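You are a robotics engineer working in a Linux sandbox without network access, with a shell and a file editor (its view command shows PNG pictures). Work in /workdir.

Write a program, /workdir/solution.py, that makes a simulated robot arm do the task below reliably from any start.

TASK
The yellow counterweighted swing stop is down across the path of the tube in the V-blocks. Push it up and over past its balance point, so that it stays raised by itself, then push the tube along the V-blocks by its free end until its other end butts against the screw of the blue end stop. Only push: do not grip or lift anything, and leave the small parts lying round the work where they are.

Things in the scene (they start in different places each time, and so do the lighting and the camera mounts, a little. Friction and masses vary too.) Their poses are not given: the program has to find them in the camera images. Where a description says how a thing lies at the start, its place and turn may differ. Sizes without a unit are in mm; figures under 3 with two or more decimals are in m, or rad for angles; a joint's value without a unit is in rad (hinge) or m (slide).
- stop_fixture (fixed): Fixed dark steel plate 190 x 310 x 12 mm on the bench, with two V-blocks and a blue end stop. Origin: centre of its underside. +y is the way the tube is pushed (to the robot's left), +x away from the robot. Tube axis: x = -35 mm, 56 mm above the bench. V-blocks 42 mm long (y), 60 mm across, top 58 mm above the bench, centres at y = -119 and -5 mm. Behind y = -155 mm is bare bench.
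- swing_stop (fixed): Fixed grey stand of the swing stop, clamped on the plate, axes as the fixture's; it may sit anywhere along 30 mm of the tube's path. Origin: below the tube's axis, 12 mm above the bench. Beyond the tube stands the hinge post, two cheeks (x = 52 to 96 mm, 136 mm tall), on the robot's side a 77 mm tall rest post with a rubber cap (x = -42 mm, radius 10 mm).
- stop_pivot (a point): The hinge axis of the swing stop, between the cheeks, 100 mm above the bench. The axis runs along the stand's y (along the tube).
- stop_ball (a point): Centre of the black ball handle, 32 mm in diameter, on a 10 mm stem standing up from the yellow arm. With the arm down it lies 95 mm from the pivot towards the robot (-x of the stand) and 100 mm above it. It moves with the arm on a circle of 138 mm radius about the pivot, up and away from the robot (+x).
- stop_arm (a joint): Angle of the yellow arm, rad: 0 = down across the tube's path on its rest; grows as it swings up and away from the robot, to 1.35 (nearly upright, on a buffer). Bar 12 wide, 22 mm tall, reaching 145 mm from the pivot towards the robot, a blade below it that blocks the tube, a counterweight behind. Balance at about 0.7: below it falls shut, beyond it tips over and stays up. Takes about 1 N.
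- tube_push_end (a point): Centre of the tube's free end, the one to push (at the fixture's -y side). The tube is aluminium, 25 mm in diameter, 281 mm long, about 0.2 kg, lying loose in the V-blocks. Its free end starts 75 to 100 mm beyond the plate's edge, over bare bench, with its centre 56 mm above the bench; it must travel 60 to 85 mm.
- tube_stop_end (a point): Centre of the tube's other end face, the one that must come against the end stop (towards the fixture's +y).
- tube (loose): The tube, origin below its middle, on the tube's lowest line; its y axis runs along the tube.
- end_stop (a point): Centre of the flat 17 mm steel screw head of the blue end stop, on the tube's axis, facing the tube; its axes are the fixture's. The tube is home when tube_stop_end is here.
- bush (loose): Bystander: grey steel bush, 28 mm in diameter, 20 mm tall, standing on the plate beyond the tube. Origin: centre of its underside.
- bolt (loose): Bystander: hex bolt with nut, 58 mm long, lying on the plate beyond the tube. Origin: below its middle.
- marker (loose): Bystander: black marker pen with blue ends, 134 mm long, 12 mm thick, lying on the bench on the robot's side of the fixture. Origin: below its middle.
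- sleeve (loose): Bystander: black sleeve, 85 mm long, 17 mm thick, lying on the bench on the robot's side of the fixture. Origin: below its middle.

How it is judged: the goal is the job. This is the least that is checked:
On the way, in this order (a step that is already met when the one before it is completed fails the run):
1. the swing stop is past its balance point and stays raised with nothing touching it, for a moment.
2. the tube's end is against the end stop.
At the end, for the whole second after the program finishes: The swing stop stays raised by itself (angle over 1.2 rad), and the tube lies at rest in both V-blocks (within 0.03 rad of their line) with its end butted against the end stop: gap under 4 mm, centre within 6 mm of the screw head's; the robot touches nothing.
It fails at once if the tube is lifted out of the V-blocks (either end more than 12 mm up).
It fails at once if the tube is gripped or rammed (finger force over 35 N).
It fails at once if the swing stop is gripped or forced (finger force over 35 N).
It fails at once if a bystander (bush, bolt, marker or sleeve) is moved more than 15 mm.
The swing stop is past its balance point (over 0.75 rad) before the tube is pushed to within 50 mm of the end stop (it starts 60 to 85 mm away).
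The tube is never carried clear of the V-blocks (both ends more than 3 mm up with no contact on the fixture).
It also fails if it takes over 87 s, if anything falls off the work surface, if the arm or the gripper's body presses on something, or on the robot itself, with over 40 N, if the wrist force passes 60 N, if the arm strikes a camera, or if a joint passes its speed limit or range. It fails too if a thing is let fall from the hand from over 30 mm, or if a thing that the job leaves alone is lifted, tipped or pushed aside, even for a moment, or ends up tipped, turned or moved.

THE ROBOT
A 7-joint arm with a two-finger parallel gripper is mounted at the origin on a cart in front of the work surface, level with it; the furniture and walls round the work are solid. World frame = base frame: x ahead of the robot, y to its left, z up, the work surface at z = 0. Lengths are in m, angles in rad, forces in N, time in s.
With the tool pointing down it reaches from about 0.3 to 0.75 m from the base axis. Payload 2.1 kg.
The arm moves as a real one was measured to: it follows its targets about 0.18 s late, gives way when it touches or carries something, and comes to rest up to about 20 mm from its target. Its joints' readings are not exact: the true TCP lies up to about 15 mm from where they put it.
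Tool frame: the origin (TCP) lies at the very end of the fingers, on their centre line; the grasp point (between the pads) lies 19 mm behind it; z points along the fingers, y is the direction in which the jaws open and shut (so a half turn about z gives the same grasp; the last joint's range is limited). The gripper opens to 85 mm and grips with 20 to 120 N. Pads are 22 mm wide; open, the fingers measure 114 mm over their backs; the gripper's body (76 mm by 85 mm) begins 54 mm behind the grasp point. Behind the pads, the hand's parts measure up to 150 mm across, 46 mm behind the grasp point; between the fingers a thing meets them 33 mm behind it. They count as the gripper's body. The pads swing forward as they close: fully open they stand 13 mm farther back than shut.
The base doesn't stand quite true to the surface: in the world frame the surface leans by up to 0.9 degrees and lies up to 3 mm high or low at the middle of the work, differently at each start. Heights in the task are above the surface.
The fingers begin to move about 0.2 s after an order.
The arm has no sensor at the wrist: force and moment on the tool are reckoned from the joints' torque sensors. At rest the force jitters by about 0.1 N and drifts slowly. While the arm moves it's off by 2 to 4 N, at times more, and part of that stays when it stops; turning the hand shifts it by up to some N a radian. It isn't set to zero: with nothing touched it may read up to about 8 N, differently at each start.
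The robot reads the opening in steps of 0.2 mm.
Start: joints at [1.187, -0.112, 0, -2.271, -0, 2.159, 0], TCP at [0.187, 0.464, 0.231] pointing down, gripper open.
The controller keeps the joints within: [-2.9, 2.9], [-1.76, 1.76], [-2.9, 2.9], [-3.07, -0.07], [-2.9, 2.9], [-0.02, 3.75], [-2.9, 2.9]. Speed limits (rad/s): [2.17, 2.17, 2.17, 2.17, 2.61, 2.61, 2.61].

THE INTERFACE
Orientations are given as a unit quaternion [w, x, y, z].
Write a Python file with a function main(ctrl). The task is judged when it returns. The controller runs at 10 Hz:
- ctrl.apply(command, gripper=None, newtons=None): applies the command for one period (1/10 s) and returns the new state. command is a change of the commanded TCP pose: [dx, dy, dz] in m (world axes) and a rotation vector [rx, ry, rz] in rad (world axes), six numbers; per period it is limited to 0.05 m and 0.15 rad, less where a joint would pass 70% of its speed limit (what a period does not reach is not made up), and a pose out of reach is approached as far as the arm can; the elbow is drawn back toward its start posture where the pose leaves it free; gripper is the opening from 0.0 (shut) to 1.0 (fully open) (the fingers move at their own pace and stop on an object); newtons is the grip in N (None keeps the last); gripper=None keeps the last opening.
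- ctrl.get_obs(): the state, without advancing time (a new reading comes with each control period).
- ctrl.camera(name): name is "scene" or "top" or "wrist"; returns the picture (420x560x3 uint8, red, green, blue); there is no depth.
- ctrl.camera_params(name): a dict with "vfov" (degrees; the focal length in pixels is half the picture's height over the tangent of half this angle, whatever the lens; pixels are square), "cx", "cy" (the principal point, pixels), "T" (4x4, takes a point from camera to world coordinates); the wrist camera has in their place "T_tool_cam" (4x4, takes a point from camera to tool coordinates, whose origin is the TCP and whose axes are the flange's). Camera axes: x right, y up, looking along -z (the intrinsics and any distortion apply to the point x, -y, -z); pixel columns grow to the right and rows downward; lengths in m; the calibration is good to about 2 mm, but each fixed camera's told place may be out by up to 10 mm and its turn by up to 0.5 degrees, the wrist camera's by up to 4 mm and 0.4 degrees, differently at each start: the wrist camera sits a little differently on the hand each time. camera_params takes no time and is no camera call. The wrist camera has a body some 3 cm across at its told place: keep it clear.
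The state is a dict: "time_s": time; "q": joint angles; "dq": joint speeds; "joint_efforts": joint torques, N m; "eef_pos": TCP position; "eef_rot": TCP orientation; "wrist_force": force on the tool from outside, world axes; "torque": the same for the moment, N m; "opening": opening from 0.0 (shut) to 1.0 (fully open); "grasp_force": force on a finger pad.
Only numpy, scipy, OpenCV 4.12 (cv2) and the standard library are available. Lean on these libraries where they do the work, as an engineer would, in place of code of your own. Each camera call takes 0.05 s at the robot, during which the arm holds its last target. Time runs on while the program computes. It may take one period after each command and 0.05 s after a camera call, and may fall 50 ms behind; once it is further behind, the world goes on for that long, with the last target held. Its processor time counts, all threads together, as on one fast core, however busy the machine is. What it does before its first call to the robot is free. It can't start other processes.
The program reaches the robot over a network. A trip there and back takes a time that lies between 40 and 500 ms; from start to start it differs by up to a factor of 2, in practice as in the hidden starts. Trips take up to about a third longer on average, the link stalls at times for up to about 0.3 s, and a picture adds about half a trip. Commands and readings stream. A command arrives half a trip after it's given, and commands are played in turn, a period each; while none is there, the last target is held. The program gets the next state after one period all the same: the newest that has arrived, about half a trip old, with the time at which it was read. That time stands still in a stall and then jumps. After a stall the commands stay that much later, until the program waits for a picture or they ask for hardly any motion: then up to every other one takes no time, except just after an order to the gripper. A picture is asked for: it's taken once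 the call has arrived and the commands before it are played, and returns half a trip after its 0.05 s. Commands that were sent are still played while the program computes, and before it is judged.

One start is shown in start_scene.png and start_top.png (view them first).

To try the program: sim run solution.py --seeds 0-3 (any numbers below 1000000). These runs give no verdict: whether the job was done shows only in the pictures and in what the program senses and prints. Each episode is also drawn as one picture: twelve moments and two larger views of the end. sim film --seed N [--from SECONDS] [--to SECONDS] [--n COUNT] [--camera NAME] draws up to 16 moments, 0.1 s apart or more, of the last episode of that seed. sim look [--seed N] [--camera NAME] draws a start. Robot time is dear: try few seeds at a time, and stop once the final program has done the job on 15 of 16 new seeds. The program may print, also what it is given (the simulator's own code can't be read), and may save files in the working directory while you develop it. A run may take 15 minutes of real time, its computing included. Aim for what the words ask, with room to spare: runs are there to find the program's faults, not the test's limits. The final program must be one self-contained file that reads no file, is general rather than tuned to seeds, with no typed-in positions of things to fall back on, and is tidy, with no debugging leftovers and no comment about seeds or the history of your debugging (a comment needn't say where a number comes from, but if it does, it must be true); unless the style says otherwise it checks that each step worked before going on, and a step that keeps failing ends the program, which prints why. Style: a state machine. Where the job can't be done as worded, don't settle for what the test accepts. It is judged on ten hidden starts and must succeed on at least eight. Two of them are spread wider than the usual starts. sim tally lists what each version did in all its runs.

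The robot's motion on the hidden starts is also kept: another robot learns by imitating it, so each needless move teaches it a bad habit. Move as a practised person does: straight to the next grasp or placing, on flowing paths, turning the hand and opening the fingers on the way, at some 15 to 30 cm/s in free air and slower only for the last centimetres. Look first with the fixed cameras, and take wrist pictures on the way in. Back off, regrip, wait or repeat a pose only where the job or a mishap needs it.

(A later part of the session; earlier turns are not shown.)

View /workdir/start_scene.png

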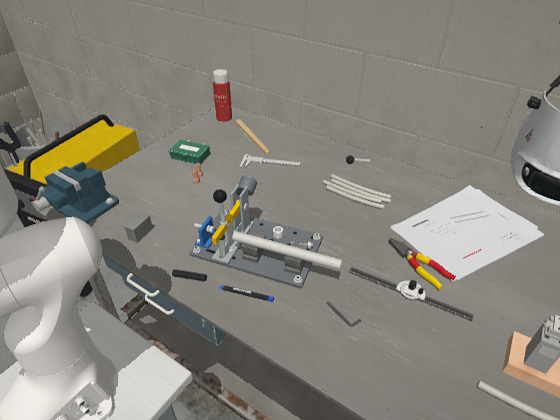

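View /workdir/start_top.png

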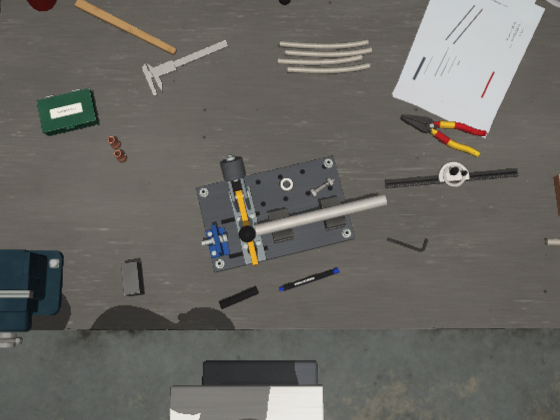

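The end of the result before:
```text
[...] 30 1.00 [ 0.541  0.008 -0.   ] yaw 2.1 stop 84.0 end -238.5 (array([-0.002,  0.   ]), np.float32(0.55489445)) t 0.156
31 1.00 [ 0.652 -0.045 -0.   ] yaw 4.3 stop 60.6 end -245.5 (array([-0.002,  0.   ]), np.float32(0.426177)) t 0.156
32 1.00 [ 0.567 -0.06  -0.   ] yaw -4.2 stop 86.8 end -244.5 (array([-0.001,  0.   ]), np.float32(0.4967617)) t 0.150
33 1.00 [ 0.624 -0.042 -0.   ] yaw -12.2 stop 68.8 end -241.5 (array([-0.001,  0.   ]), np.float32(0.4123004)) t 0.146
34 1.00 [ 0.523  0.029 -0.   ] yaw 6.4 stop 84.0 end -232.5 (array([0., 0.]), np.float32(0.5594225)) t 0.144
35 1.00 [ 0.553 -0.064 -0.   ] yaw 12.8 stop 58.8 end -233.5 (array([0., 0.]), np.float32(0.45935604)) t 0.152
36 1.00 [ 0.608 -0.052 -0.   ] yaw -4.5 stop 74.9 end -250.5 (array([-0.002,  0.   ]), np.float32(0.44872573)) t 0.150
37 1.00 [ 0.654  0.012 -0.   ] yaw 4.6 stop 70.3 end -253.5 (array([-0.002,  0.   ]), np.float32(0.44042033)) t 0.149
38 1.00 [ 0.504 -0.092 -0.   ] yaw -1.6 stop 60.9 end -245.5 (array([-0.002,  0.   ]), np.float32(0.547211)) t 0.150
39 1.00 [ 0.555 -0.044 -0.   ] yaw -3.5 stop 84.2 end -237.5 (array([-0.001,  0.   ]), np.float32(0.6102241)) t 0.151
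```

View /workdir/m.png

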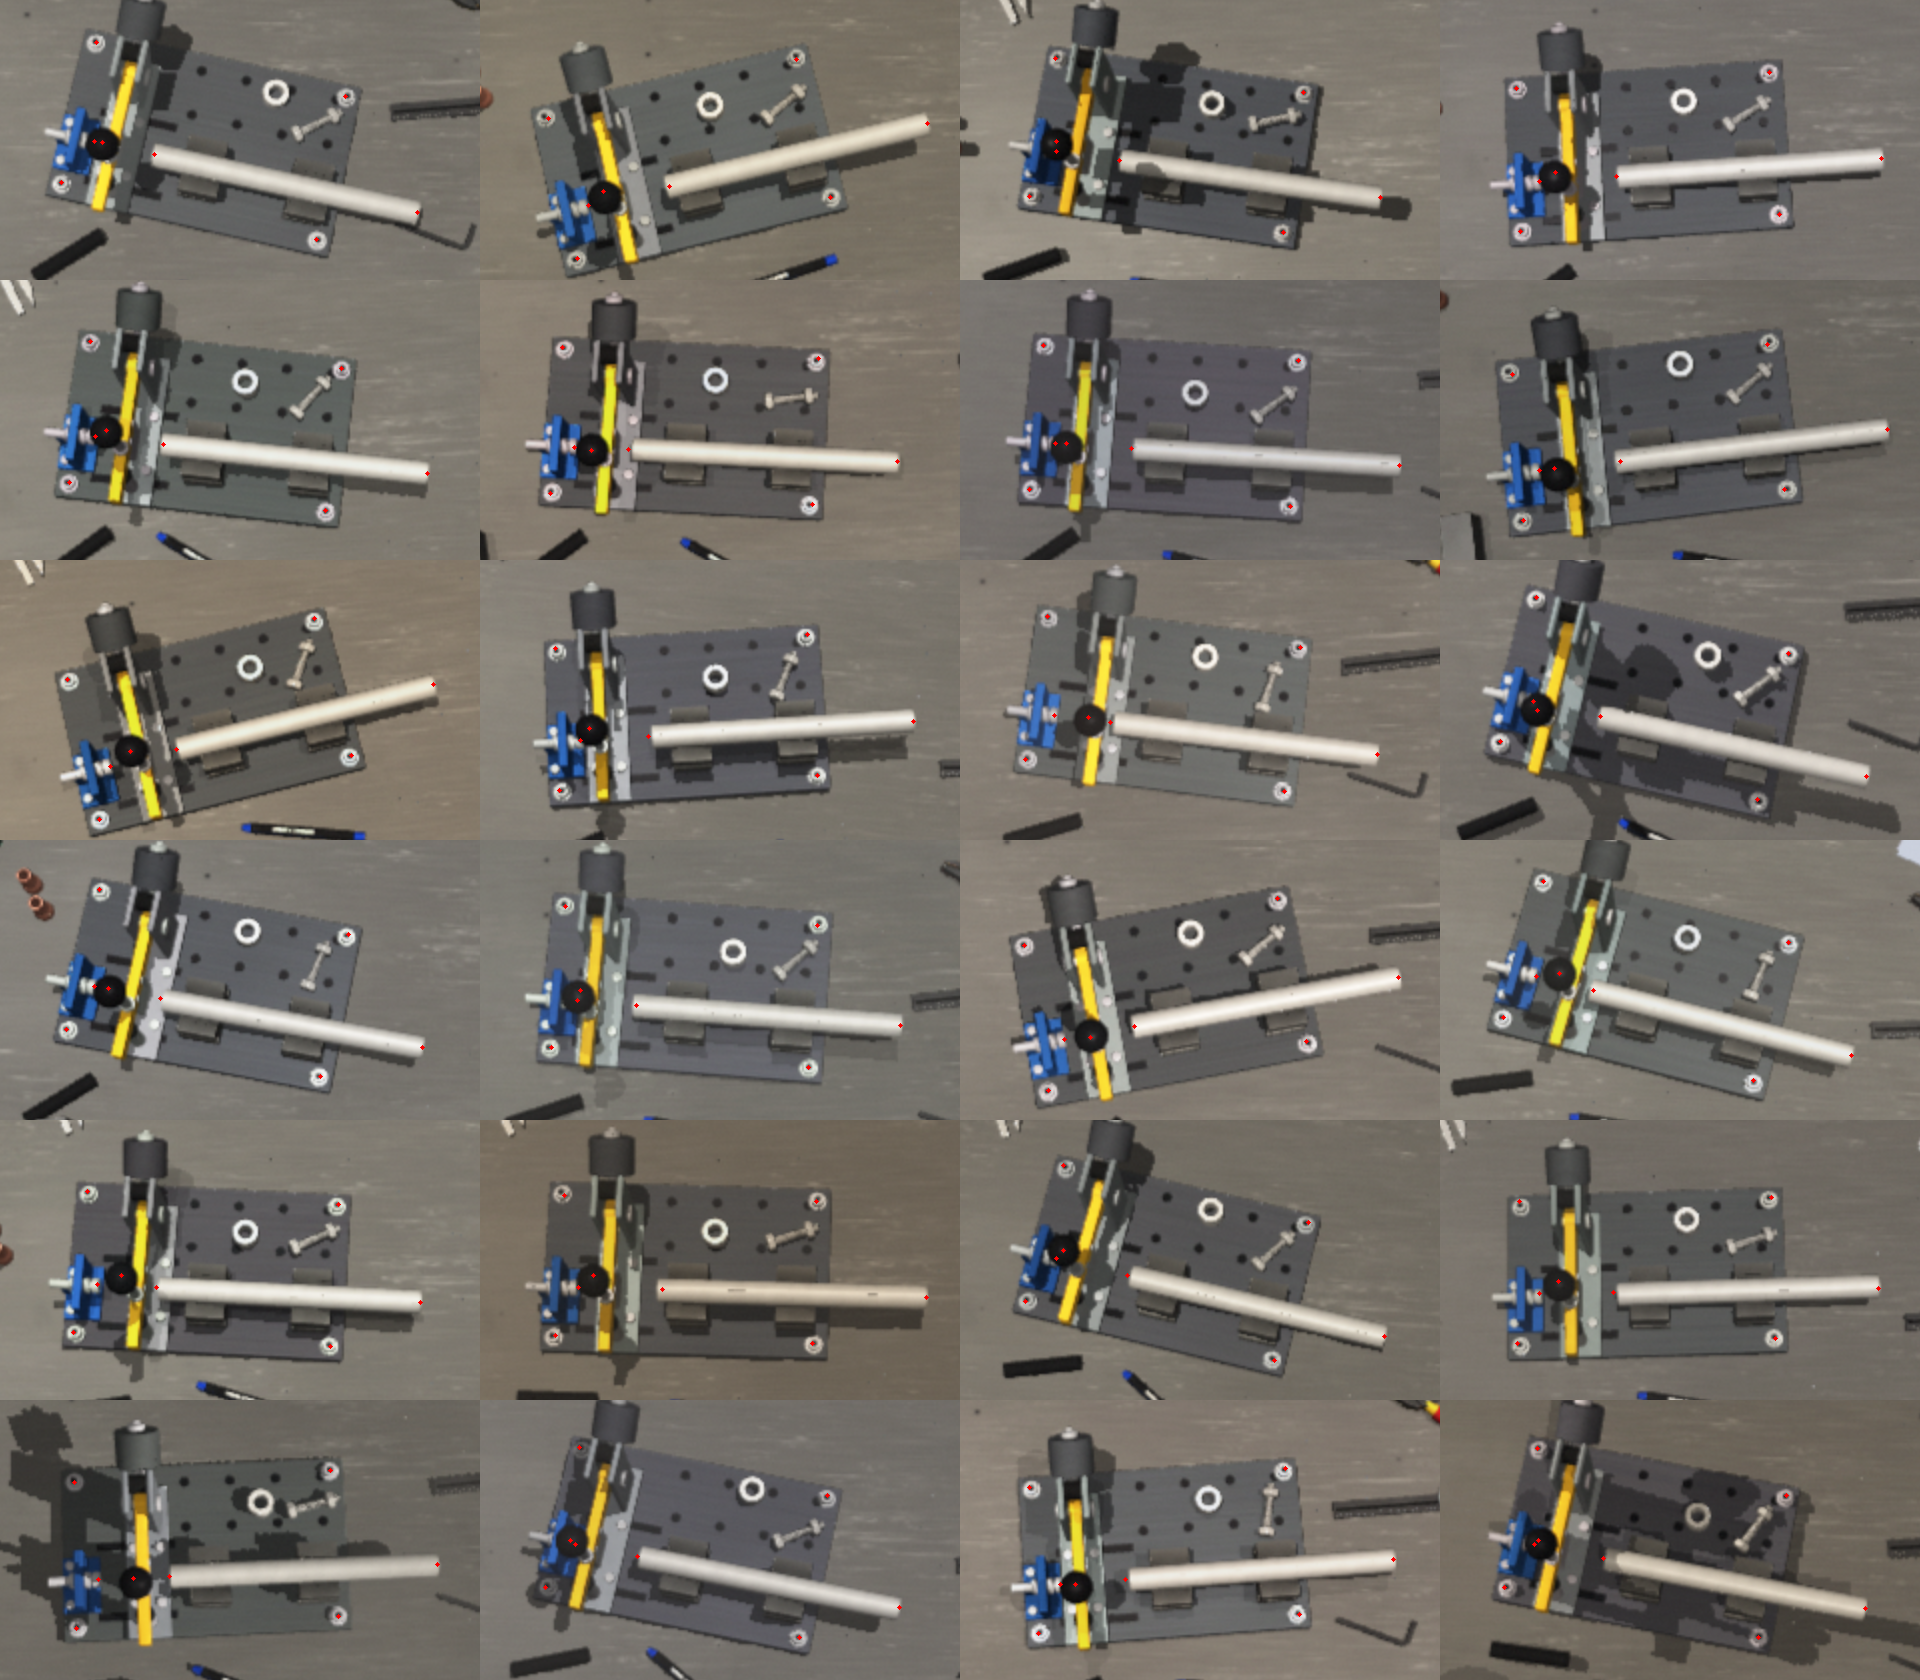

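```bash
cd /workdir; cat > rec_tail.py <<'E'

_main = main
class _Rec:
    def __init__(s, c): s.c=c; s.log=[]; s.pics=[]
    def apply(s, cmd, **k):
        o=s.c.apply(cmd, **k); j=_J[0]; s.log.append((np.array(cmd),o,j.arm.pose.copy(),j.arm.offset.copy(),j.fixture.origin.copy(),j.fixture.yaw)); return o
    def get_obs(s): return s.c.get_obs()
    def camera(s,n):
        im=s.c.camera(n); j=_J[0]
        s.pics.append(dict(name=n,im=im,p=s.c.camera_params(n),obs=s.c.get_obs(),k=len(s.log),fix=j.fixture and (j.fixture.origin,j.fixture.yaw),seen=j.seen_fixture and (j.seen_fixture.origin,j.seen_fixture.yaw),stop_y=j.stop_y,end_y=j.end_y)); return im
    def camera_params(s,n): return s.c.camera_params(n)
_J=[]
_init=Job.__init__
def _i(self,c): _J.append(self); _init(self,c)
Job.__init__=_i
def main(ctrl):
    import pickle,time
    _J.clear(); r=_Rec(ctrl)
    try:
        _main(r); r.camera('top'); r.camera('scene')
    finally:
        pickle.dump((r.log,r.pics),open('d/r_%d.pkl'%int(time.time()*1000),'wb'))
E
cat > go.sh <<'E'
#!/bin/bash
# usage: go.sh first last
cat solution.py rec_tail.py > dev.py
for s in $(seq $1 ${2:-$1}); do sim run dev.py --seeds $s; mv d/r_*.pkl d/s$s.pkl; done
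E
chmod +x go.sh
cat > show.py <<'E'
import pickle,sys,numpy as np,cv2
from solution import *
np.set_printoptions(precision=1,suppress=True,linewidth=200)
log,pics=pickle.load(open(f'd/s{sys.argv[1]}.pkl','rb'))
for i,(c,o,pose,off,org,yaw) in enumerate(log):
    for p in pics:
        if p['k']==i: print('  pic',p['name'],'%.2f'%p['obs']['time_s'])
    F=Frame(org,yaw);R=Rotation.from_quat(o['eef_rot'],scalar_first=True).as_matrix()
    print(i,'%.2f'%o['time_s'],'ref',F.local(pose[:3])*1e3,'tcp',F.local(o['eef_pos'])*1e3,'off',off@F.axes*1e3,'F',o['wrist_force']@F.axes,'tilt',(R[:,2]@F.axes)[:2]*57.3,'yaw %.1f'%np.degrees(np.arctan2(R[1,0],R[0,0])-yaw))
im=[p['im'][:,:,::-1] for p in pics];im+=[im[0]*0]*(-len(im)%3)
cv2.imwrite('m.png',np.vstack([np.hstack(im[i:i+3]) for i in range(0,len(im),3)]))
E
./go.sh 0; python3 show.py 0
```

View /workdir/m.png

```text
seed 0: ran (17.19 s, 0.21 s of it while the program computed)
  peaks (forces smoothed over 0.04 s; joint_speed as a share of its limit): {'wrist_N': 8.64, 'joint_speed': 0.28}
  printed:
    bar 0.098254785 0.9980469
    tube [-0.00271565 -0.00500199 -0.00459728]
    stopped 0.002190203791731432 True
    final [ 0.00011984 -0.00399871 -0.00146011] (array([-0.001, -0.003]), np.float32(0.4181362))
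    Done: the swing stop is raised and the tube is against the end stop.
seed 0 drawn, picture: /workdir/pics/film_4_0.png
1 run
  pic top 0.25
0 0.58 ref [-478.2  468.   229.1] tcp [-478.2  468.   229. ] off [0. 0. 0.] F [ 1.3  1.8 -3.1] tilt [-0.  -0.3] yaw 80.7
1 0.66 ref [-477.5  467.4  229.2] tcp [-478.2  468.   229.1] off [ 0.  0. -0.] F [ 1.3  1.7 -2.9] tilt [-0.  -0.3] yaw 80.7
2 0.78 ref [-472.8  463.6  229.9] tcp [-478.2  468.   229.1] off [ 0.  0. -0.] F [ 1.2  1.9 -2.9] tilt [-0.  -0.3] yaw 80.7
3 0.88 ref [-461.9  455.   231.6] tcp [-478.2  468.   229.1] off [ 0.  0. -0.] F [ 1.3  1.8 -2.8] tilt [-0.  -0.3] yaw 80.7
4 0.97 ref [-445.   441.4  234.3] tcp [-477.7  467.8  229. ] off [0. 0. 0.] F [ 1.2  2.  -3.3] tilt [-0.  -0.3] yaw 80.6
5 1.07 ref [-423.9  424.6  237.5] tcp [-473.6  466.5  228.4] off [ 0.2 -0.  -0. ] F [-0.8  2.2 -3.3] tilt [-0.1 -0.3] yaw 80.0
6 1.18 ref [-402.2  407.3  240.9] tcp [-461.9  461.4  227.2] off [ 0.6  0.3 -0.4] F [-0.6  4.5 -4. ] tilt [-0.2 -0.5] yaw 77.9
7 1.26 ref [-380.5  389.9  244.3] tcp [-449.   454.6  227.2] off [ 1.1  0.9 -1. ] F [ 0.7  3.6 -2.8] tilt [-0.4 -0.5] yaw 75.5
8 1.38 ref [-358.7  372.6  247.7] tcp [-423.4  439.   229.8] off [ 1.5  1.3 -1.3] F [ 1.1  2.9 -5.5] tilt [-0.6 -0.4] yaw 70.8
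9 1.48 ref [-337.   355.3  251.1] tcp [-397.6  420.   234.4] off [ 1.8  1.6 -1.6] F [ 2.7  1.8 -4.4] tilt [-0.8 -0.2] yaw 66.0
10 1.57 ref [-315.3  337.9  254.5] tcp [-378.3  404.   238.9] off [ 2.1  1.9 -1.8] F [ 3.   2.5 -2.8] tilt [-0.9 -0.1] yaw 62.4
11 1.67 ref [-293.6  320.6  257.9] tcp [-361.   388.3  243.1] off [ 2.4  2.2 -1.9] F [ 1.7  3.5 -3.9] tilt [-0.8  0. ] yaw 58.7
12 1.77 ref [-271.8  303.3  261.3] tcp [-339.7  369.3  247.6] off [ 2.6  2.5 -2. ] F [ 3.7  2.1 -3.1] tilt [-0.8  0.1] yaw 54.0
13 1.88 ref [-250.1  285.9  264.7] tcp [-316.9  349.5  251.7] off [ 2.8  2.7 -2. ] F [ 4.3  1.5 -3.9] tilt [-0.7  0.1] yaw 49.2
14 1.97 ref [-228.4  268.6  268.1] tcp [-298.8  334.   254.7] off [ 3.   2.9 -2.1] F [ 5.   2.4 -3.7] tilt [-0.7  0.2] yaw 45.5
15 2.08 ref [-206.7  251.3  271.5] tcp [-275.4  313.8  258.1] off [ 3.1  3.1 -2.1] F [ 4.6  1.  -2.8] tilt [-0.6  0.3] yaw 40.7
16 2.14 ref [-184.9  233.9  274.9] tcp [-261.6  301.1  259.4] off [ 3.3  3.2 -2.2] F [ 6.   1.5 -4.2] tilt [-0.6  0.4] yaw 37.7
17 2.25 ref [-163.2  216.6  278.3] tcp [-240.1  280.2  261. ] off [ 3.4  3.3 -2.3] F [ 5.3 -0.1 -3.1] tilt [-0.6  0.6] yaw 32.8
18 2.35 ref [-141.5  199.3  281.6] tcp [-220.7  261.3  263.7] off [ 3.4  3.3 -2.5] F [ 7.1 -1.2 -5.1] tilt [-0.5  0.8] yaw 28.4
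19 2.48 ref [-120.5  182.5  284.9] tcp [-195.3  236.4  270.5] off [ 3.4  3.2 -2.7] F [ 7.2 -1.4 -5.3] tilt [-0.3  1.3] yaw 22.4
20 2.56 ref [-103.8  169.2  287.5] tcp [-180.8  222.6  274.9] off [ 3.3  3.1 -2.8] F [ 7.4 -0.8 -3.4] tilt [-0.1  1.5] yaw 19.1
21 2.68 ref [-93.1 160.7 289.2] tcp [-155.4  199.8  281.2] off [ 3.1  2.9 -2.8] F [ 7.1 -3.1 -4.1] tilt [0.3 1.6] yaw 13.6
22 2.77 ref [-88.6 157.1 289.9] tcp [-136.6  183.6  284.7] off [ 2.9  2.7 -2.8] F [ 6.7 -1.9 -3.3] tilt [0.5 1.5] yaw 9.7
23 2.88 ref [-88.  156.6 290. ] tcp [-116.9  166.9  287.3] off [ 2.7  2.4 -2.7] F [ 9.2 -2.8 -3.1] tilt [0.7 1.1] yaw 6.0
24 2.97 ref [-88.  156.6 290. ] tcp [-105.4  157.6  288.4] off [ 2.4  2.  -2.6] F [ 8.6 -2.9 -3.6] tilt [0.8 0.7] yaw 3.9
  pic wrist 3.38
25 3.48 ref [-89.5 162.5 277.2] tcp [-93.5 158.7 275.4] off [ 2.   1.5 -2.6] F [ 6.5 -3.6 -2.7] tilt [ 0.7 -0. ] yaw 1.5
26 3.58 ref [-89.7 161.9 276.6] tcp [-93.5 158.8 275.5] off [ 0.7  0.3 -3.3] F [ 6.2 -3.3 -3.1] tilt [ 0.7 -0.1] yaw 1.5
27 3.67 ref [-91.1 157.7 272.4] tcp [-93.5 158.6 275.5] off [-0.1 -0.4 -3.6] F [ 6.5 -3.3 -3.4] tilt [ 0.7 -0.1] yaw 1.5
28 3.78 ref [-94.5 148.1 262.7] tcp [-93.4 158.5 275.6] off [-0.6 -0.9 -3.9] F [ 6.8 -3.8 -3.7] tilt [ 0.7 -0. ] yaw 1.4
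29 3.88 ref [-99.6 133.2 247.7] tcp [-93.3 158.1 275.4] off [-0.9 -1.3 -4. ] F [ 6.8 -3.7 -3.5] tilt [ 0.7 -0.1] yaw 1.3
30 3.98 ref [-105.3  116.2  229.4] tcp [-92.7 155.5 274. ] off [-1.1 -1.7 -4.1] F [ 7.5 -1.9 -2.1] tilt [ 0.6 -0.2] yaw 1.0
31 4.08 ref [-109.2  102.7  211.3] tcp [-94.1 149.4 268.9] off [-1.1 -2.3 -3.8] F [ 8.  -2.3 -2.1] tilt [ 0.1 -0.5] yaw 0.4
32 4.17 ref [-110.7   93.9  194.4] tcp [-96.1 138.5 256.7] off [-1.1 -2.6 -3.5] F [ 8.4 -2.6 -2.5] tilt [-0.4 -0.6] yaw -0.3
33 4.28 ref [-109.3   89.6  180.8] tcp [-98.9 123.1 237. ] off [-1.  -2.7 -3.5] F [ 8.2 -3.1 -3.9] tilt [-0.7 -0.6] yaw -0.8
34 4.37 ref [-104.8   87.8  173.2] tcp [-102.2  111.4  220.7] off [-0.8 -2.6 -3.6] F [ 7.7 -4.4 -3.9] tilt [-0.8 -0.6] yaw -0.9
35 4.47 ref [-97.9  86.9 172.2] tcp [-106.4  100.4  203.2] off [-0.6 -2.5 -3.7] F [ 8.6 -4.3 -2.6] tilt [-0.8 -0.4] yaw -1.0
36 4.58 ref [-89.   86.6 177. ] tcp [-109.    93.5  188.6] off [-0.3 -2.4 -3.9] F [ 7.6 -3.8 -4.9] tilt [-0.7 -0.4] yaw -1.0
37 4.67 ref [-79.6  86.6 184.3] tcp [-108.    90.3  180.1] off [-0.3 -2.2 -3.9] F [ 6.9 -2.5 -4.1] tilt [-0.6 -0.5] yaw -0.8
38 4.78 ref [-70.1  86.6 191.6] tcp [-104.6   88.1  175.9] off [-0.2 -2.2 -3.9] F [ 7.  -4.  -4.6] tilt [-0.5 -0.7] yaw -0.7
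39 4.88 ref [-60.4  86.6 198.6] tcp [-99.1  87.2 177.2] off [ 0.1 -2.3 -3.5] F [ 6.7 -3.3 -5.1] tilt [-0.3 -0.6] yaw -0.7
40 4.98 ref [-50.2  86.6 204.8] tcp [-88.1  87.3 183.8] off [-0.2 -2.3 -2.4] F [ 3.6 -5.4 -4.7] tilt [ 0.5 -0.4] yaw -0.7
41 5.08 ref [-39.5  86.6 210.1] tcp [-81.1  87.2 190.6] off [-0.6 -2.2 -1.9] F [ 6.6 -5.3 -3.8] tilt [ 0.4 -0.4] yaw -0.7
42 5.17 ref [-28.4  86.6 214.5] tcp [-72.6  87.  198.2] off [-1.  -2.2 -1.4] F [ 5.7 -5.4 -1.4] tilt [ 0.6 -0.3] yaw -0.7
43 5.28 ref [-17.   86.6 218. ] tcp [-61.1  86.8 207. ] off [-1.4 -2.1 -0.9] F [ 5.9 -4.2 -2.4] tilt [ 0.7 -0.3] yaw -0.7
44 5.36 ref [ -5.3  86.6 220.5] tcp [-53.5  86.7 211.9] off [-1.7 -2.1 -0.3] F [ 6.1 -4.  -0.8] tilt [ 0.8 -0.3] yaw -0.7
45 5.47 ref [  6.5  86.6 222. ] tcp [-41.4  86.7 217.4] off [-2.  -2.1  0.2] F [ 5.9 -2.8 -1.9] tilt [ 0.9 -0.3] yaw -0.7
46 5.58 ref [ 18.4  86.6 222.5] tcp [-28.7  86.9 220.3] off [-2.2 -2.1  0.8] F [ 7.4 -3.3 -2.9] tilt [ 1.  -0.3] yaw -0.7
47 5.67 ref [ 29.7  86.2 223.7] tcp [-16.4  86.9 221.6] off [-2.3 -2.1  1.2] F [ 7.8 -4.3 -2.7] tilt [ 1.  -0.4] yaw -0.8
48 5.78 ref [ 39.   84.9 228.2] tcp [ -2.9  86.8 221.9] off [-2.3 -2.1  1.3] F [ 7.8 -3.4 -3.1] tilt [ 1.  -0.5] yaw -0.8
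49 5.88 ref [ 46.1  82.3 237. ] tcp [  9.2  86.8 224. ] off [-2.3 -2.   1.1] F [ 8.8 -3.7 -3.2] tilt [ 1.2 -0.5] yaw -0.8
50 5.97 ref [ 49.6  75.2 248.1] tcp [ 20.6  86.4 224.7] off [-2.3 -2.   1.2] F [ 7.6 -3.1 -2.1] tilt [ 1.1 -0.6] yaw -0.8
51 6.08 ref [ 49.4  61.4 257.3] tcp [ 31.5  85.  225.2] off [-2.3 -2.   1.3] F [ 7.4 -2.2 -5.7] tilt [ 0.9 -0.7] yaw -0.8
52 6.17 ref [ 46.1  42.  261. ] tcp [ 39.3  82.6 228.7] off [-2.3 -2.2  1.4] F [ 8.6 -2.8 -3.7] tilt [ 0.7 -0.9] yaw -0.8
53 6.28 ref [ 40.8  19.2 258.7] tcp [ 45.7  76.5 237.4] off [-2.4 -2.6  1.4] F [ 8.4 -2.1 -4.6] tilt [ 0.6 -1. ] yaw -0.8
54 6.38 ref [ 35.1  -3.3 252.4] tcp [ 49.3  65.5 246.5] off [-2.5 -3.2  1.2] F [ 8.3 -2.8 -2.1] tilt [ 0.5 -1. ] yaw -1.1
55 6.44 ref [ 29.6 -24.6 243.7] tcp [ 50.5  56.4 250. ] off [-2.6 -3.7  0.6] F [ 8.8 -1.7 -3.3] tilt [ 0.5 -1. ] yaw -1.7
56 6.55 ref [ 24.1 -45.7 234.5] tcp [ 51.4  34.6 252.9] off [-2.5 -4.   0. ] F [ 7.7 -2.8 -2.7] tilt [ 0.5 -0.9] yaw -3.7
57 6.67 ref [ 18.7 -66.8 225.3] tcp [ 47.5   3.8 249.8] off [-2.1 -4.1 -0.4] F [ 7.6 -3.9 -3.1] tilt [-0.1 -1. ] yaw -7.5
58 6.78 ref [ 13.2 -87.9 216.2] tcp [ 41.1 -20.3 242.8] off [-1.6 -4.1 -0.7] F [ 8.1 -4.6 -2.6] tilt [-0.7 -1.1] yaw -12.5
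59 6.88 ref [   7.8 -109.   207. ] tcp [ 34.6 -43.7 233.1] off [-1.1 -4.2 -0.8] F [10.2 -5.6 -2.7] tilt [-0.9 -1.1] yaw -18.8
60 6.98 ref [   2.3 -130.1  197.8] tcp [ 28.5 -64.1 223.5] off [-0.6 -4.3 -0.9] F [ 7.7 -6.4 -4.7] tilt [-1.1 -1.1] yaw -24.9
61 7.07 ref [  -3.1 -151.1  188.7] tcp [ 23.2 -81.1 215.7] off [-0.3 -4.3 -1. ] F [ 7.7 -6.5 -4. ] tilt [-1.1 -1.1] yaw -30.0
62 7.18 ref [  -8.6 -172.2  179.5] tcp [  15.6 -105.3  205. ] off [ 0.1 -4.4 -1.2] F [ 8.2 -7.1 -4. ] tilt [-1.2 -1.1] yaw -37.3
63 7.26 ref [ -14.  -193.3  170.3] tcp [  10.4 -121.1  198.4] off [ 0.3 -4.4 -1.4] F [ 7.2 -7.7 -3.1] tilt [-1.2 -1. ] yaw -42.0
64 7.38 ref [ -19.5 -214.4  161.1] tcp [   1.1 -147.1  188.3] off [ 0.6 -4.4 -1.5] F [ 8.4 -9.7 -4.1] tilt [-1.2 -0.9] yaw -49.9
65 7.45 ref [ -24.9 -235.3  152. ] tcp [  -4.1 -160.8  183.4] off [ 0.7 -4.4 -1.6] F [  7.6 -10.6  -4.7] tilt [-1.1 -0.8] yaw -54.1
66 7.58 ref [ -29.6 -253.6  144.1] tcp [ -14.  -185.9  174.7] off [ 0.7 -4.4 -1.6] F [  5.9 -10.1  -4.4] tilt [-1.  -0.6] yaw -61.9
67 7.67 ref [ -32.9 -266.2  138.6] tcp [ -20.7 -204.3  168. ] off [ 0.5 -4.4 -1.5] F [ 4.9 -9.5 -3.6] tilt [-0.9 -0.4] yaw -67.7
68 7.78 ref [ -34.6 -272.9  135.7] tcp [ -27.7 -226.   159. ] off [ 0.3 -4.4 -1.4] F [  3.8 -10.1  -3.3] tilt [-0.8 -0.3] yaw -74.4
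69 7.88 ref [ -35.  -274.5  135. ] tcp [ -33.5 -244.4  150.6] off [ 0.  -4.4 -1.3] F [  3.5 -12.2  -3.1] tilt [-0.9 -0.3] yaw -79.8
  pic scene 8.28
  pic wrist 8.63
70 8.72 ref [ -32.3 -269.5  139.6] tcp [ -39.  -263.4  139.2] off [-0.3 -4.3 -1.1] F [  2.5 -12.4  -3. ] tilt [-1.  -0.2] yaw -88.6
71 8.85 ref [ -32.3 -269.6  139.1] tcp [ -39.1 -263.5  139.2] off [-2.5 -2.2 -1.3] F [  2.6 -12.2  -3. ] tilt [-1.  -0.2] yaw -88.6
72 8.95 ref [ -32.4 -270.   135.6] tcp [ -39.1 -263.5  139.2] off [-4.  -0.9 -1.4] F [  2.3 -12.2  -3. ] tilt [-1.  -0.2] yaw -88.6
73 9.03 ref [ -32.6 -270.9  127.7] tcp [ -39.  -263.4  139.1] off [-5.   0.  -1.5] F [  2.  -12.9  -3.2] tilt [-1.  -0.2] yaw -88.6
74 9.14 ref [ -33.  -272.3  115.3] tcp [ -38.5 -263.3  138.8] off [-5.6  0.6 -1.6] F [  2.1 -12.4  -3. ] tilt [-0.9 -0.1] yaw -88.6
75 9.24 ref [ -33.4 -274.1   99.9] tcp [ -38.  -264.3  137. ] off [-5.8  1.1 -1.8] F [  1.8 -12.1  -1.8] tilt [-0.8 -0.1] yaw -88.7
76 9.35 ref [ -33.9 -275.9   84. ] tcp [ -37.2 -266.9  130.9] off [-6.   1.2 -2. ] F [  4.2 -11.4  -3.2] tilt [-0.7 -0.2] yaw -88.9
77 9.43 ref [ -34.3 -277.5   68.6] tcp [ -36.5 -269.   123.4] off [-6.5  1.4 -2.3] F [  1.  -13.1  -2.4] tilt [-0.7 -0.3] yaw -89.1
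78 9.52 ref [ -34.7 -277.8   56.1] tcp [ -35.8 -271.5  111.2] off [-6.8  1.4 -2.3] F [  2.3 -13.   -2.8] tilt [-0.7 -0.4] yaw -89.4
79 9.64 ref [ -34.9 -276.    48.1] tcp [ -35.1 -274.3   91.9] off [-6.9  1.4 -2.3] F [  3.2 -14.   -2.3] tilt [-0.9 -0.5] yaw -89.7
80 9.74 ref [ -35.  -272.1   44.5] tcp [ -35.2 -276.1   76.2] off [-7.   1.4 -2.3] F [  2.1 -11.8  -3.3] tilt [-1.  -0.6] yaw -90.0
81 9.85 ref [ -35.  -266.8   44. ] tcp [ -35.4 -276.9   61.7] off [-7.   1.5 -2.4] F [  2.9 -12.2  -2.6] tilt [-1.2 -0.6] yaw -90.1
82 9.94 ref [ -35.  -261.3   44. ] tcp [ -35.3 -276.4   52.3] off [-7.   1.6 -2.4] F [  2.5 -13.   -3.5] tilt [-1.3 -0.6] yaw -90.0
83 10.04 ref [ -35.  -255.8   44. ] tcp [ -34.4 -274.    46.2] off [-7.   1.7 -2.4] F [  1.1 -12.   -3.8] tilt [-1.3 -0.5] yaw -89.8
84 10.12 ref [ -35.  -250.3   44. ] tcp [ -33.  -270.7   44.3] off [-6.9  1.7 -2.8] F [  3.2 -10.7  -3.1] tilt [-1.3 -0.4] yaw -89.5
85 10.24 ref [ -35.  -244.8   44. ] tcp [ -30.2 -265.2   43.9] off [-6.3  1.7 -2.7] F [  2.6 -12.4  -2.9] tilt [-1.1 -0.2] yaw -89.0
86 10.35 ref [ -35.  -239.3   44. ] tcp [ -28.  -259.6   43. ] off [-5.2  1.7 -2.7] F [  1.9 -13.5  -2.8] tilt [-1.  -0.1] yaw -88.9
87 10.45 ref [ -35.  -233.8   44. ] tcp [ -26.7 -254.3   41.6] off [-3.8  1.7 -2.9] F [  2.1 -11.5  -4. ] tilt [-1.   0.1] yaw -88.9
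88 10.55 ref [ -35.  -228.3   44. ] tcp [ -25.9 -248.8   40.4] off [-2.4  1.7 -3.4] F [  1.9 -12.6  -2.9] tilt [-0.9  0.3] yaw -89.0
89 10.64 ref [ -35.  -222.8   44. ] tcp [ -25.7 -243.6   39.8] off [-1.2  1.7 -4.1] F [  3.7 -13.9  -3.4] tilt [-0.9  0.5] yaw -89.1
90 10.72 ref [ -35.  -217.3   44. ] tcp [ -26.  -239.2   39.7] off [-0.2  1.7 -4.9] F [  2.3 -12.9  -2.4] tilt [-0.8  0.6] yaw -89.2
91 10.84 ref [ -35.  -211.8   44. ] tcp [ -27.  -233.8   39.8] off [ 0.6  1.7 -5.4] F [  2.6 -12.8  -2.7] tilt [-0.7  0.6] yaw -89.2
92 10.95 ref [ -35.  -206.3   44. ] tcp [ -28.4 -228.3   40.1] off [ 1.2  1.7 -5.8] F [  3.5 -13.   -5.3] tilt [-0.7  0.6] yaw -89.3
93 11.04 ref [ -35.  -200.8   44. ] tcp [ -29.7 -223.4   40.6] off [ 1.6  1.7 -6.1] F [  2.8 -13.9  -4. ] tilt [-0.7  0.7] yaw -89.3
94 11.15 ref [ -35.  -195.5   44. ] tcp [ -31.1 -217.5   41.5] off [ 2.   1.7 -6.2] F [  2.1 -13.7  -4.9] tilt [-0.7  0.7] yaw -89.3
95 11.24 ref [ -35.  -190.7   44. ] tcp [ -32.2 -212.6   42.2] off [ 2.2  1.7 -6.3] F [  1.8 -14.3  -5. ] tilt [-0.7  0.8] yaw -89.3
96 11.35 ref [ -35.  -187.1   44. ] tcp [ -33.2 -206.7   42.9] off [ 2.3  1.7 -6.4] F [  1.  -12.5  -4.6] tilt [-0.8  0.8] yaw -89.3
97 11.45 ref [ -35.  -184.5   44. ] tcp [ -33.9 -201.3   43.3] off [ 2.3  1.7 -6.5] F [  2.8 -13.4  -4.5] tilt [-0.8  0.8] yaw -89.3
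98 11.55 ref [ -35.  -182.5   44. ] tcp [ -34.4 -196.1   43.7] off [ 2.3  1.7 -6.5] F [  2.5 -12.3  -4. ] tilt [-0.8  0.8] yaw -89.3
99 11.63 ref [ -35.  -180.7   44. ] tcp [ -34.7 -192.5   43.9] off [ 2.3  1.7 -6.5] F [  1.8 -13.6  -3. ] tilt [-0.8  0.8] yaw -89.3
100 11.72 ref [ -35.  -178.9   44. ] tcp [ -34.9 -189.4   44.1] off [ 2.3  1.7 -6.4] F [  3.8 -13.   -3.9] tilt [-0.8  0.8] yaw -89.3
101 11.82 ref [ -35.  -177.1   44. ] tcp [ -35.1 -187.1   44.3] off [ 2.3  1.7 -6.4] F [  3.5 -12.9  -4.3] tilt [-0.8  0.8] yaw -89.3
102 11.95 ref [ -35.  -175.3   44. ] tcp [ -35.3 -185.    44.4] off [ 2.2  1.7 -6.3] F [  4.4 -12.9  -4.3] tilt [-0.8  0.8] yaw -89.3
103 12.03 ref [ -35.  -173.5   44. ] tcp [ -35.3 -183.7   44.4] off [ 2.1  1.7 -6.2] F [  3.3 -14.   -4.9] tilt [-0.8  0.8] yaw -89.3
104 12.15 ref [ -35.  -171.7   44. ] tcp [ -35.4 -181.7   44.4] off [ 2.1  1.7 -6.2] F [  3.7 -13.5  -4. ] tilt [-0.8  0.8] yaw -89.3
105 12.24 ref [ -35.  -169.9   44. ] tcp [ -35.3 -180.    44.4] off [ 2.   1.7 -6.1] F [  2.2 -13.   -3.4] tilt [-0.8  0.8] yaw -89.3
106 12.35 ref [ -35.  -168.1   44. ] tcp [ -35.3 -179.1   44.4] off [ 2.   1.7 -6.1] F [  1.5 -14.   -3.3] tilt [-0.7  0.7] yaw -89.3
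107 12.43 ref [ -35.  -166.3   44. ] tcp [ -35.3 -179.1   44.4] off [ 2.   1.7 -6.1] F [  1.2 -14.5  -3.7] tilt [-0.7  0.6] yaw -89.3
108 12.53 ref [ -35.  -164.5   44. ] tcp [ -35.3 -179.    44.5] off [ 2.   1.7 -6. ] F [  1.9 -15.   -3.4] tilt [-0.7  0.5] yaw -89.4
109 12.64 ref [ -35.  -162.7   44. ] tcp [ -35.2 -179.    44.5] off [ 1.9  1.7 -5.9] F [  2.  -15.8  -3.3] tilt [-0.7  0.4] yaw -89.4
110 12.75 ref [ -35.  -160.9   44. ] tcp [ -35.2 -178.9   44.5] off [ 1.9  1.7 -5.9] F [  1.9 -16.5  -3.2] tilt [-0.6  0.3] yaw -89.4
111 12.84 ref [ -35.  -159.2   44. ] tcp [ -35.2 -178.9   44.5] off [ 1.9  1.7 -5.8] F [  2.6 -17.1  -3.4] tilt [-0.6  0.2] yaw -89.4
112 12.95 ref [ -35.  -157.6   44. ] tcp [ -35.2 -178.9   44.5] off [ 1.8  1.7 -5.7] F [  2.6 -18.7  -3.5] tilt [-0.6  0. ] yaw -89.5
113 13.03 ref [ -35.  -156.6   44. ] tcp [ -35.2 -178.8   44.5] off [ 1.8  1.7 -5.7] F [  2.9 -19.3  -3.4] tilt [-0.6 -0. ] yaw -89.5
114 13.12 ref [ -35.  -156.1   44. ] tcp [ -35.1 -178.8   44.5] off [ 1.8  1.7 -5.6] F [  2.9 -19.9  -3.1] tilt [-0.5 -0.1] yaw -89.5
115 13.22 ref [ -35.  -156.6   44. ] tcp [ -35.1 -178.8   44.5] off [ 1.9  0.3 -5.7] F [  2.8 -20.9  -3.2] tilt [-0.5 -0.2] yaw -89.5
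116 13.34 ref [ -35.  -160.1   44. ] tcp [ -35.1 -178.8   44.5] off [ 2.  -1.4 -5.8] F [  2.  -21.5  -3.3] tilt [-0.5 -0.3] yaw -89.5
117 13.44 ref [ -35.  -168.1   44. ] tcp [ -35.1 -178.8   44.5] off [ 2.  -3.8 -5.8] F [  1.6 -21.3  -3.4] tilt [-0.5 -0.3] yaw -89.5
118 13.55 ref [ -35.  -179.9   44.9] tcp [ -35.1 -178.8   44.6] off [ 2.  -7.4 -5.7] F [  1.6 -21.2  -3.3] tilt [-0.5 -0.3] yaw -89.5
119 13.64 ref [ -35.  -191.6   49.2] tcp [ -35.1 -178.9   44.6] off [  1.9 -12.2  -5.5] F [  2.4 -19.5  -3.6] tilt [-0.5 -0.3] yaw -89.5
120 13.75 ref [ -35.  -199.9   58.1] tcp [ -35.2 -179.1   44.6] off [  1.9 -13.3  -5.4] F [  3.3 -15.4  -3.5] tilt [-0.5 -0.3] yaw -89.6
121 13.85 ref [ -35.  -204.5   71.3] tcp [ -35.2 -179.5   44.8] off [  1.9 -13.3  -5.4] F [  2.3 -12.   -2.6] tilt [-0.4 -0.3] yaw -89.6
122 13.93 ref [ -35.  -206.9   86.9] tcp [ -35.1 -181.    45.8] off [  1.8 -13.3  -5.3] F [  1.5 -12.6  -3.9] tilt [-0.3 -0.3] yaw -89.8
123 14.05 ref [ -35.  -209.2  102.7] tcp [ -35.3 -185.4   51.4] off [  1.8 -13.2  -4.8] F [  2.1 -11.2  -4.5] tilt [-0.1 -0.3] yaw -90.3
124 14.14 ref [ -35.  -211.2  117. ] tcp [ -36.1 -188.4   60.1] off [  1.8 -11.7  -3.5] F [  2.  -11.3  -5.2] tilt [-0.  -0.2] yaw -90.6
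125 14.25 ref [ -35.  -212.7  127.3] tcp [ -36.  -191.2   75.6] off [  1.7 -10.2  -3. ] F [  3.1 -11.2  -4.4] tilt [-0.  -0.1] yaw -91.0
126 14.34 ref [ -35.  -213.5  133.2] tcp [ -35.5 -192.9   91.3] off [ 1.6 -9.1 -2.8] F [  2.5 -12.7  -4.2] tilt [0.1 0. ] yaw -91.1
127 14.44 ref [ -35.  -213.8  134.9] tcp [ -35.  -194.4  108.1] off [ 1.6 -8.1 -2.6] F [  2.8 -12.2  -4.2] tilt [0.2 0.1] yaw -91.1
128 14.53 ref [ -35.  -213.8  135. ] tcp [ -35.  -196.2  120.5] off [ 1.6 -7.  -2.5] F [  1.8 -12.8  -2.8] tilt [0.4 0.1] yaw -91.1
129 14.63 ref [ -35.  -213.8  135. ] tcp [ -35.4 -198.3  129.2] off [ 1.6 -5.7 -2.2] F [  2.4 -12.4  -3.9] tilt [0.5 0.2] yaw -91.2
```

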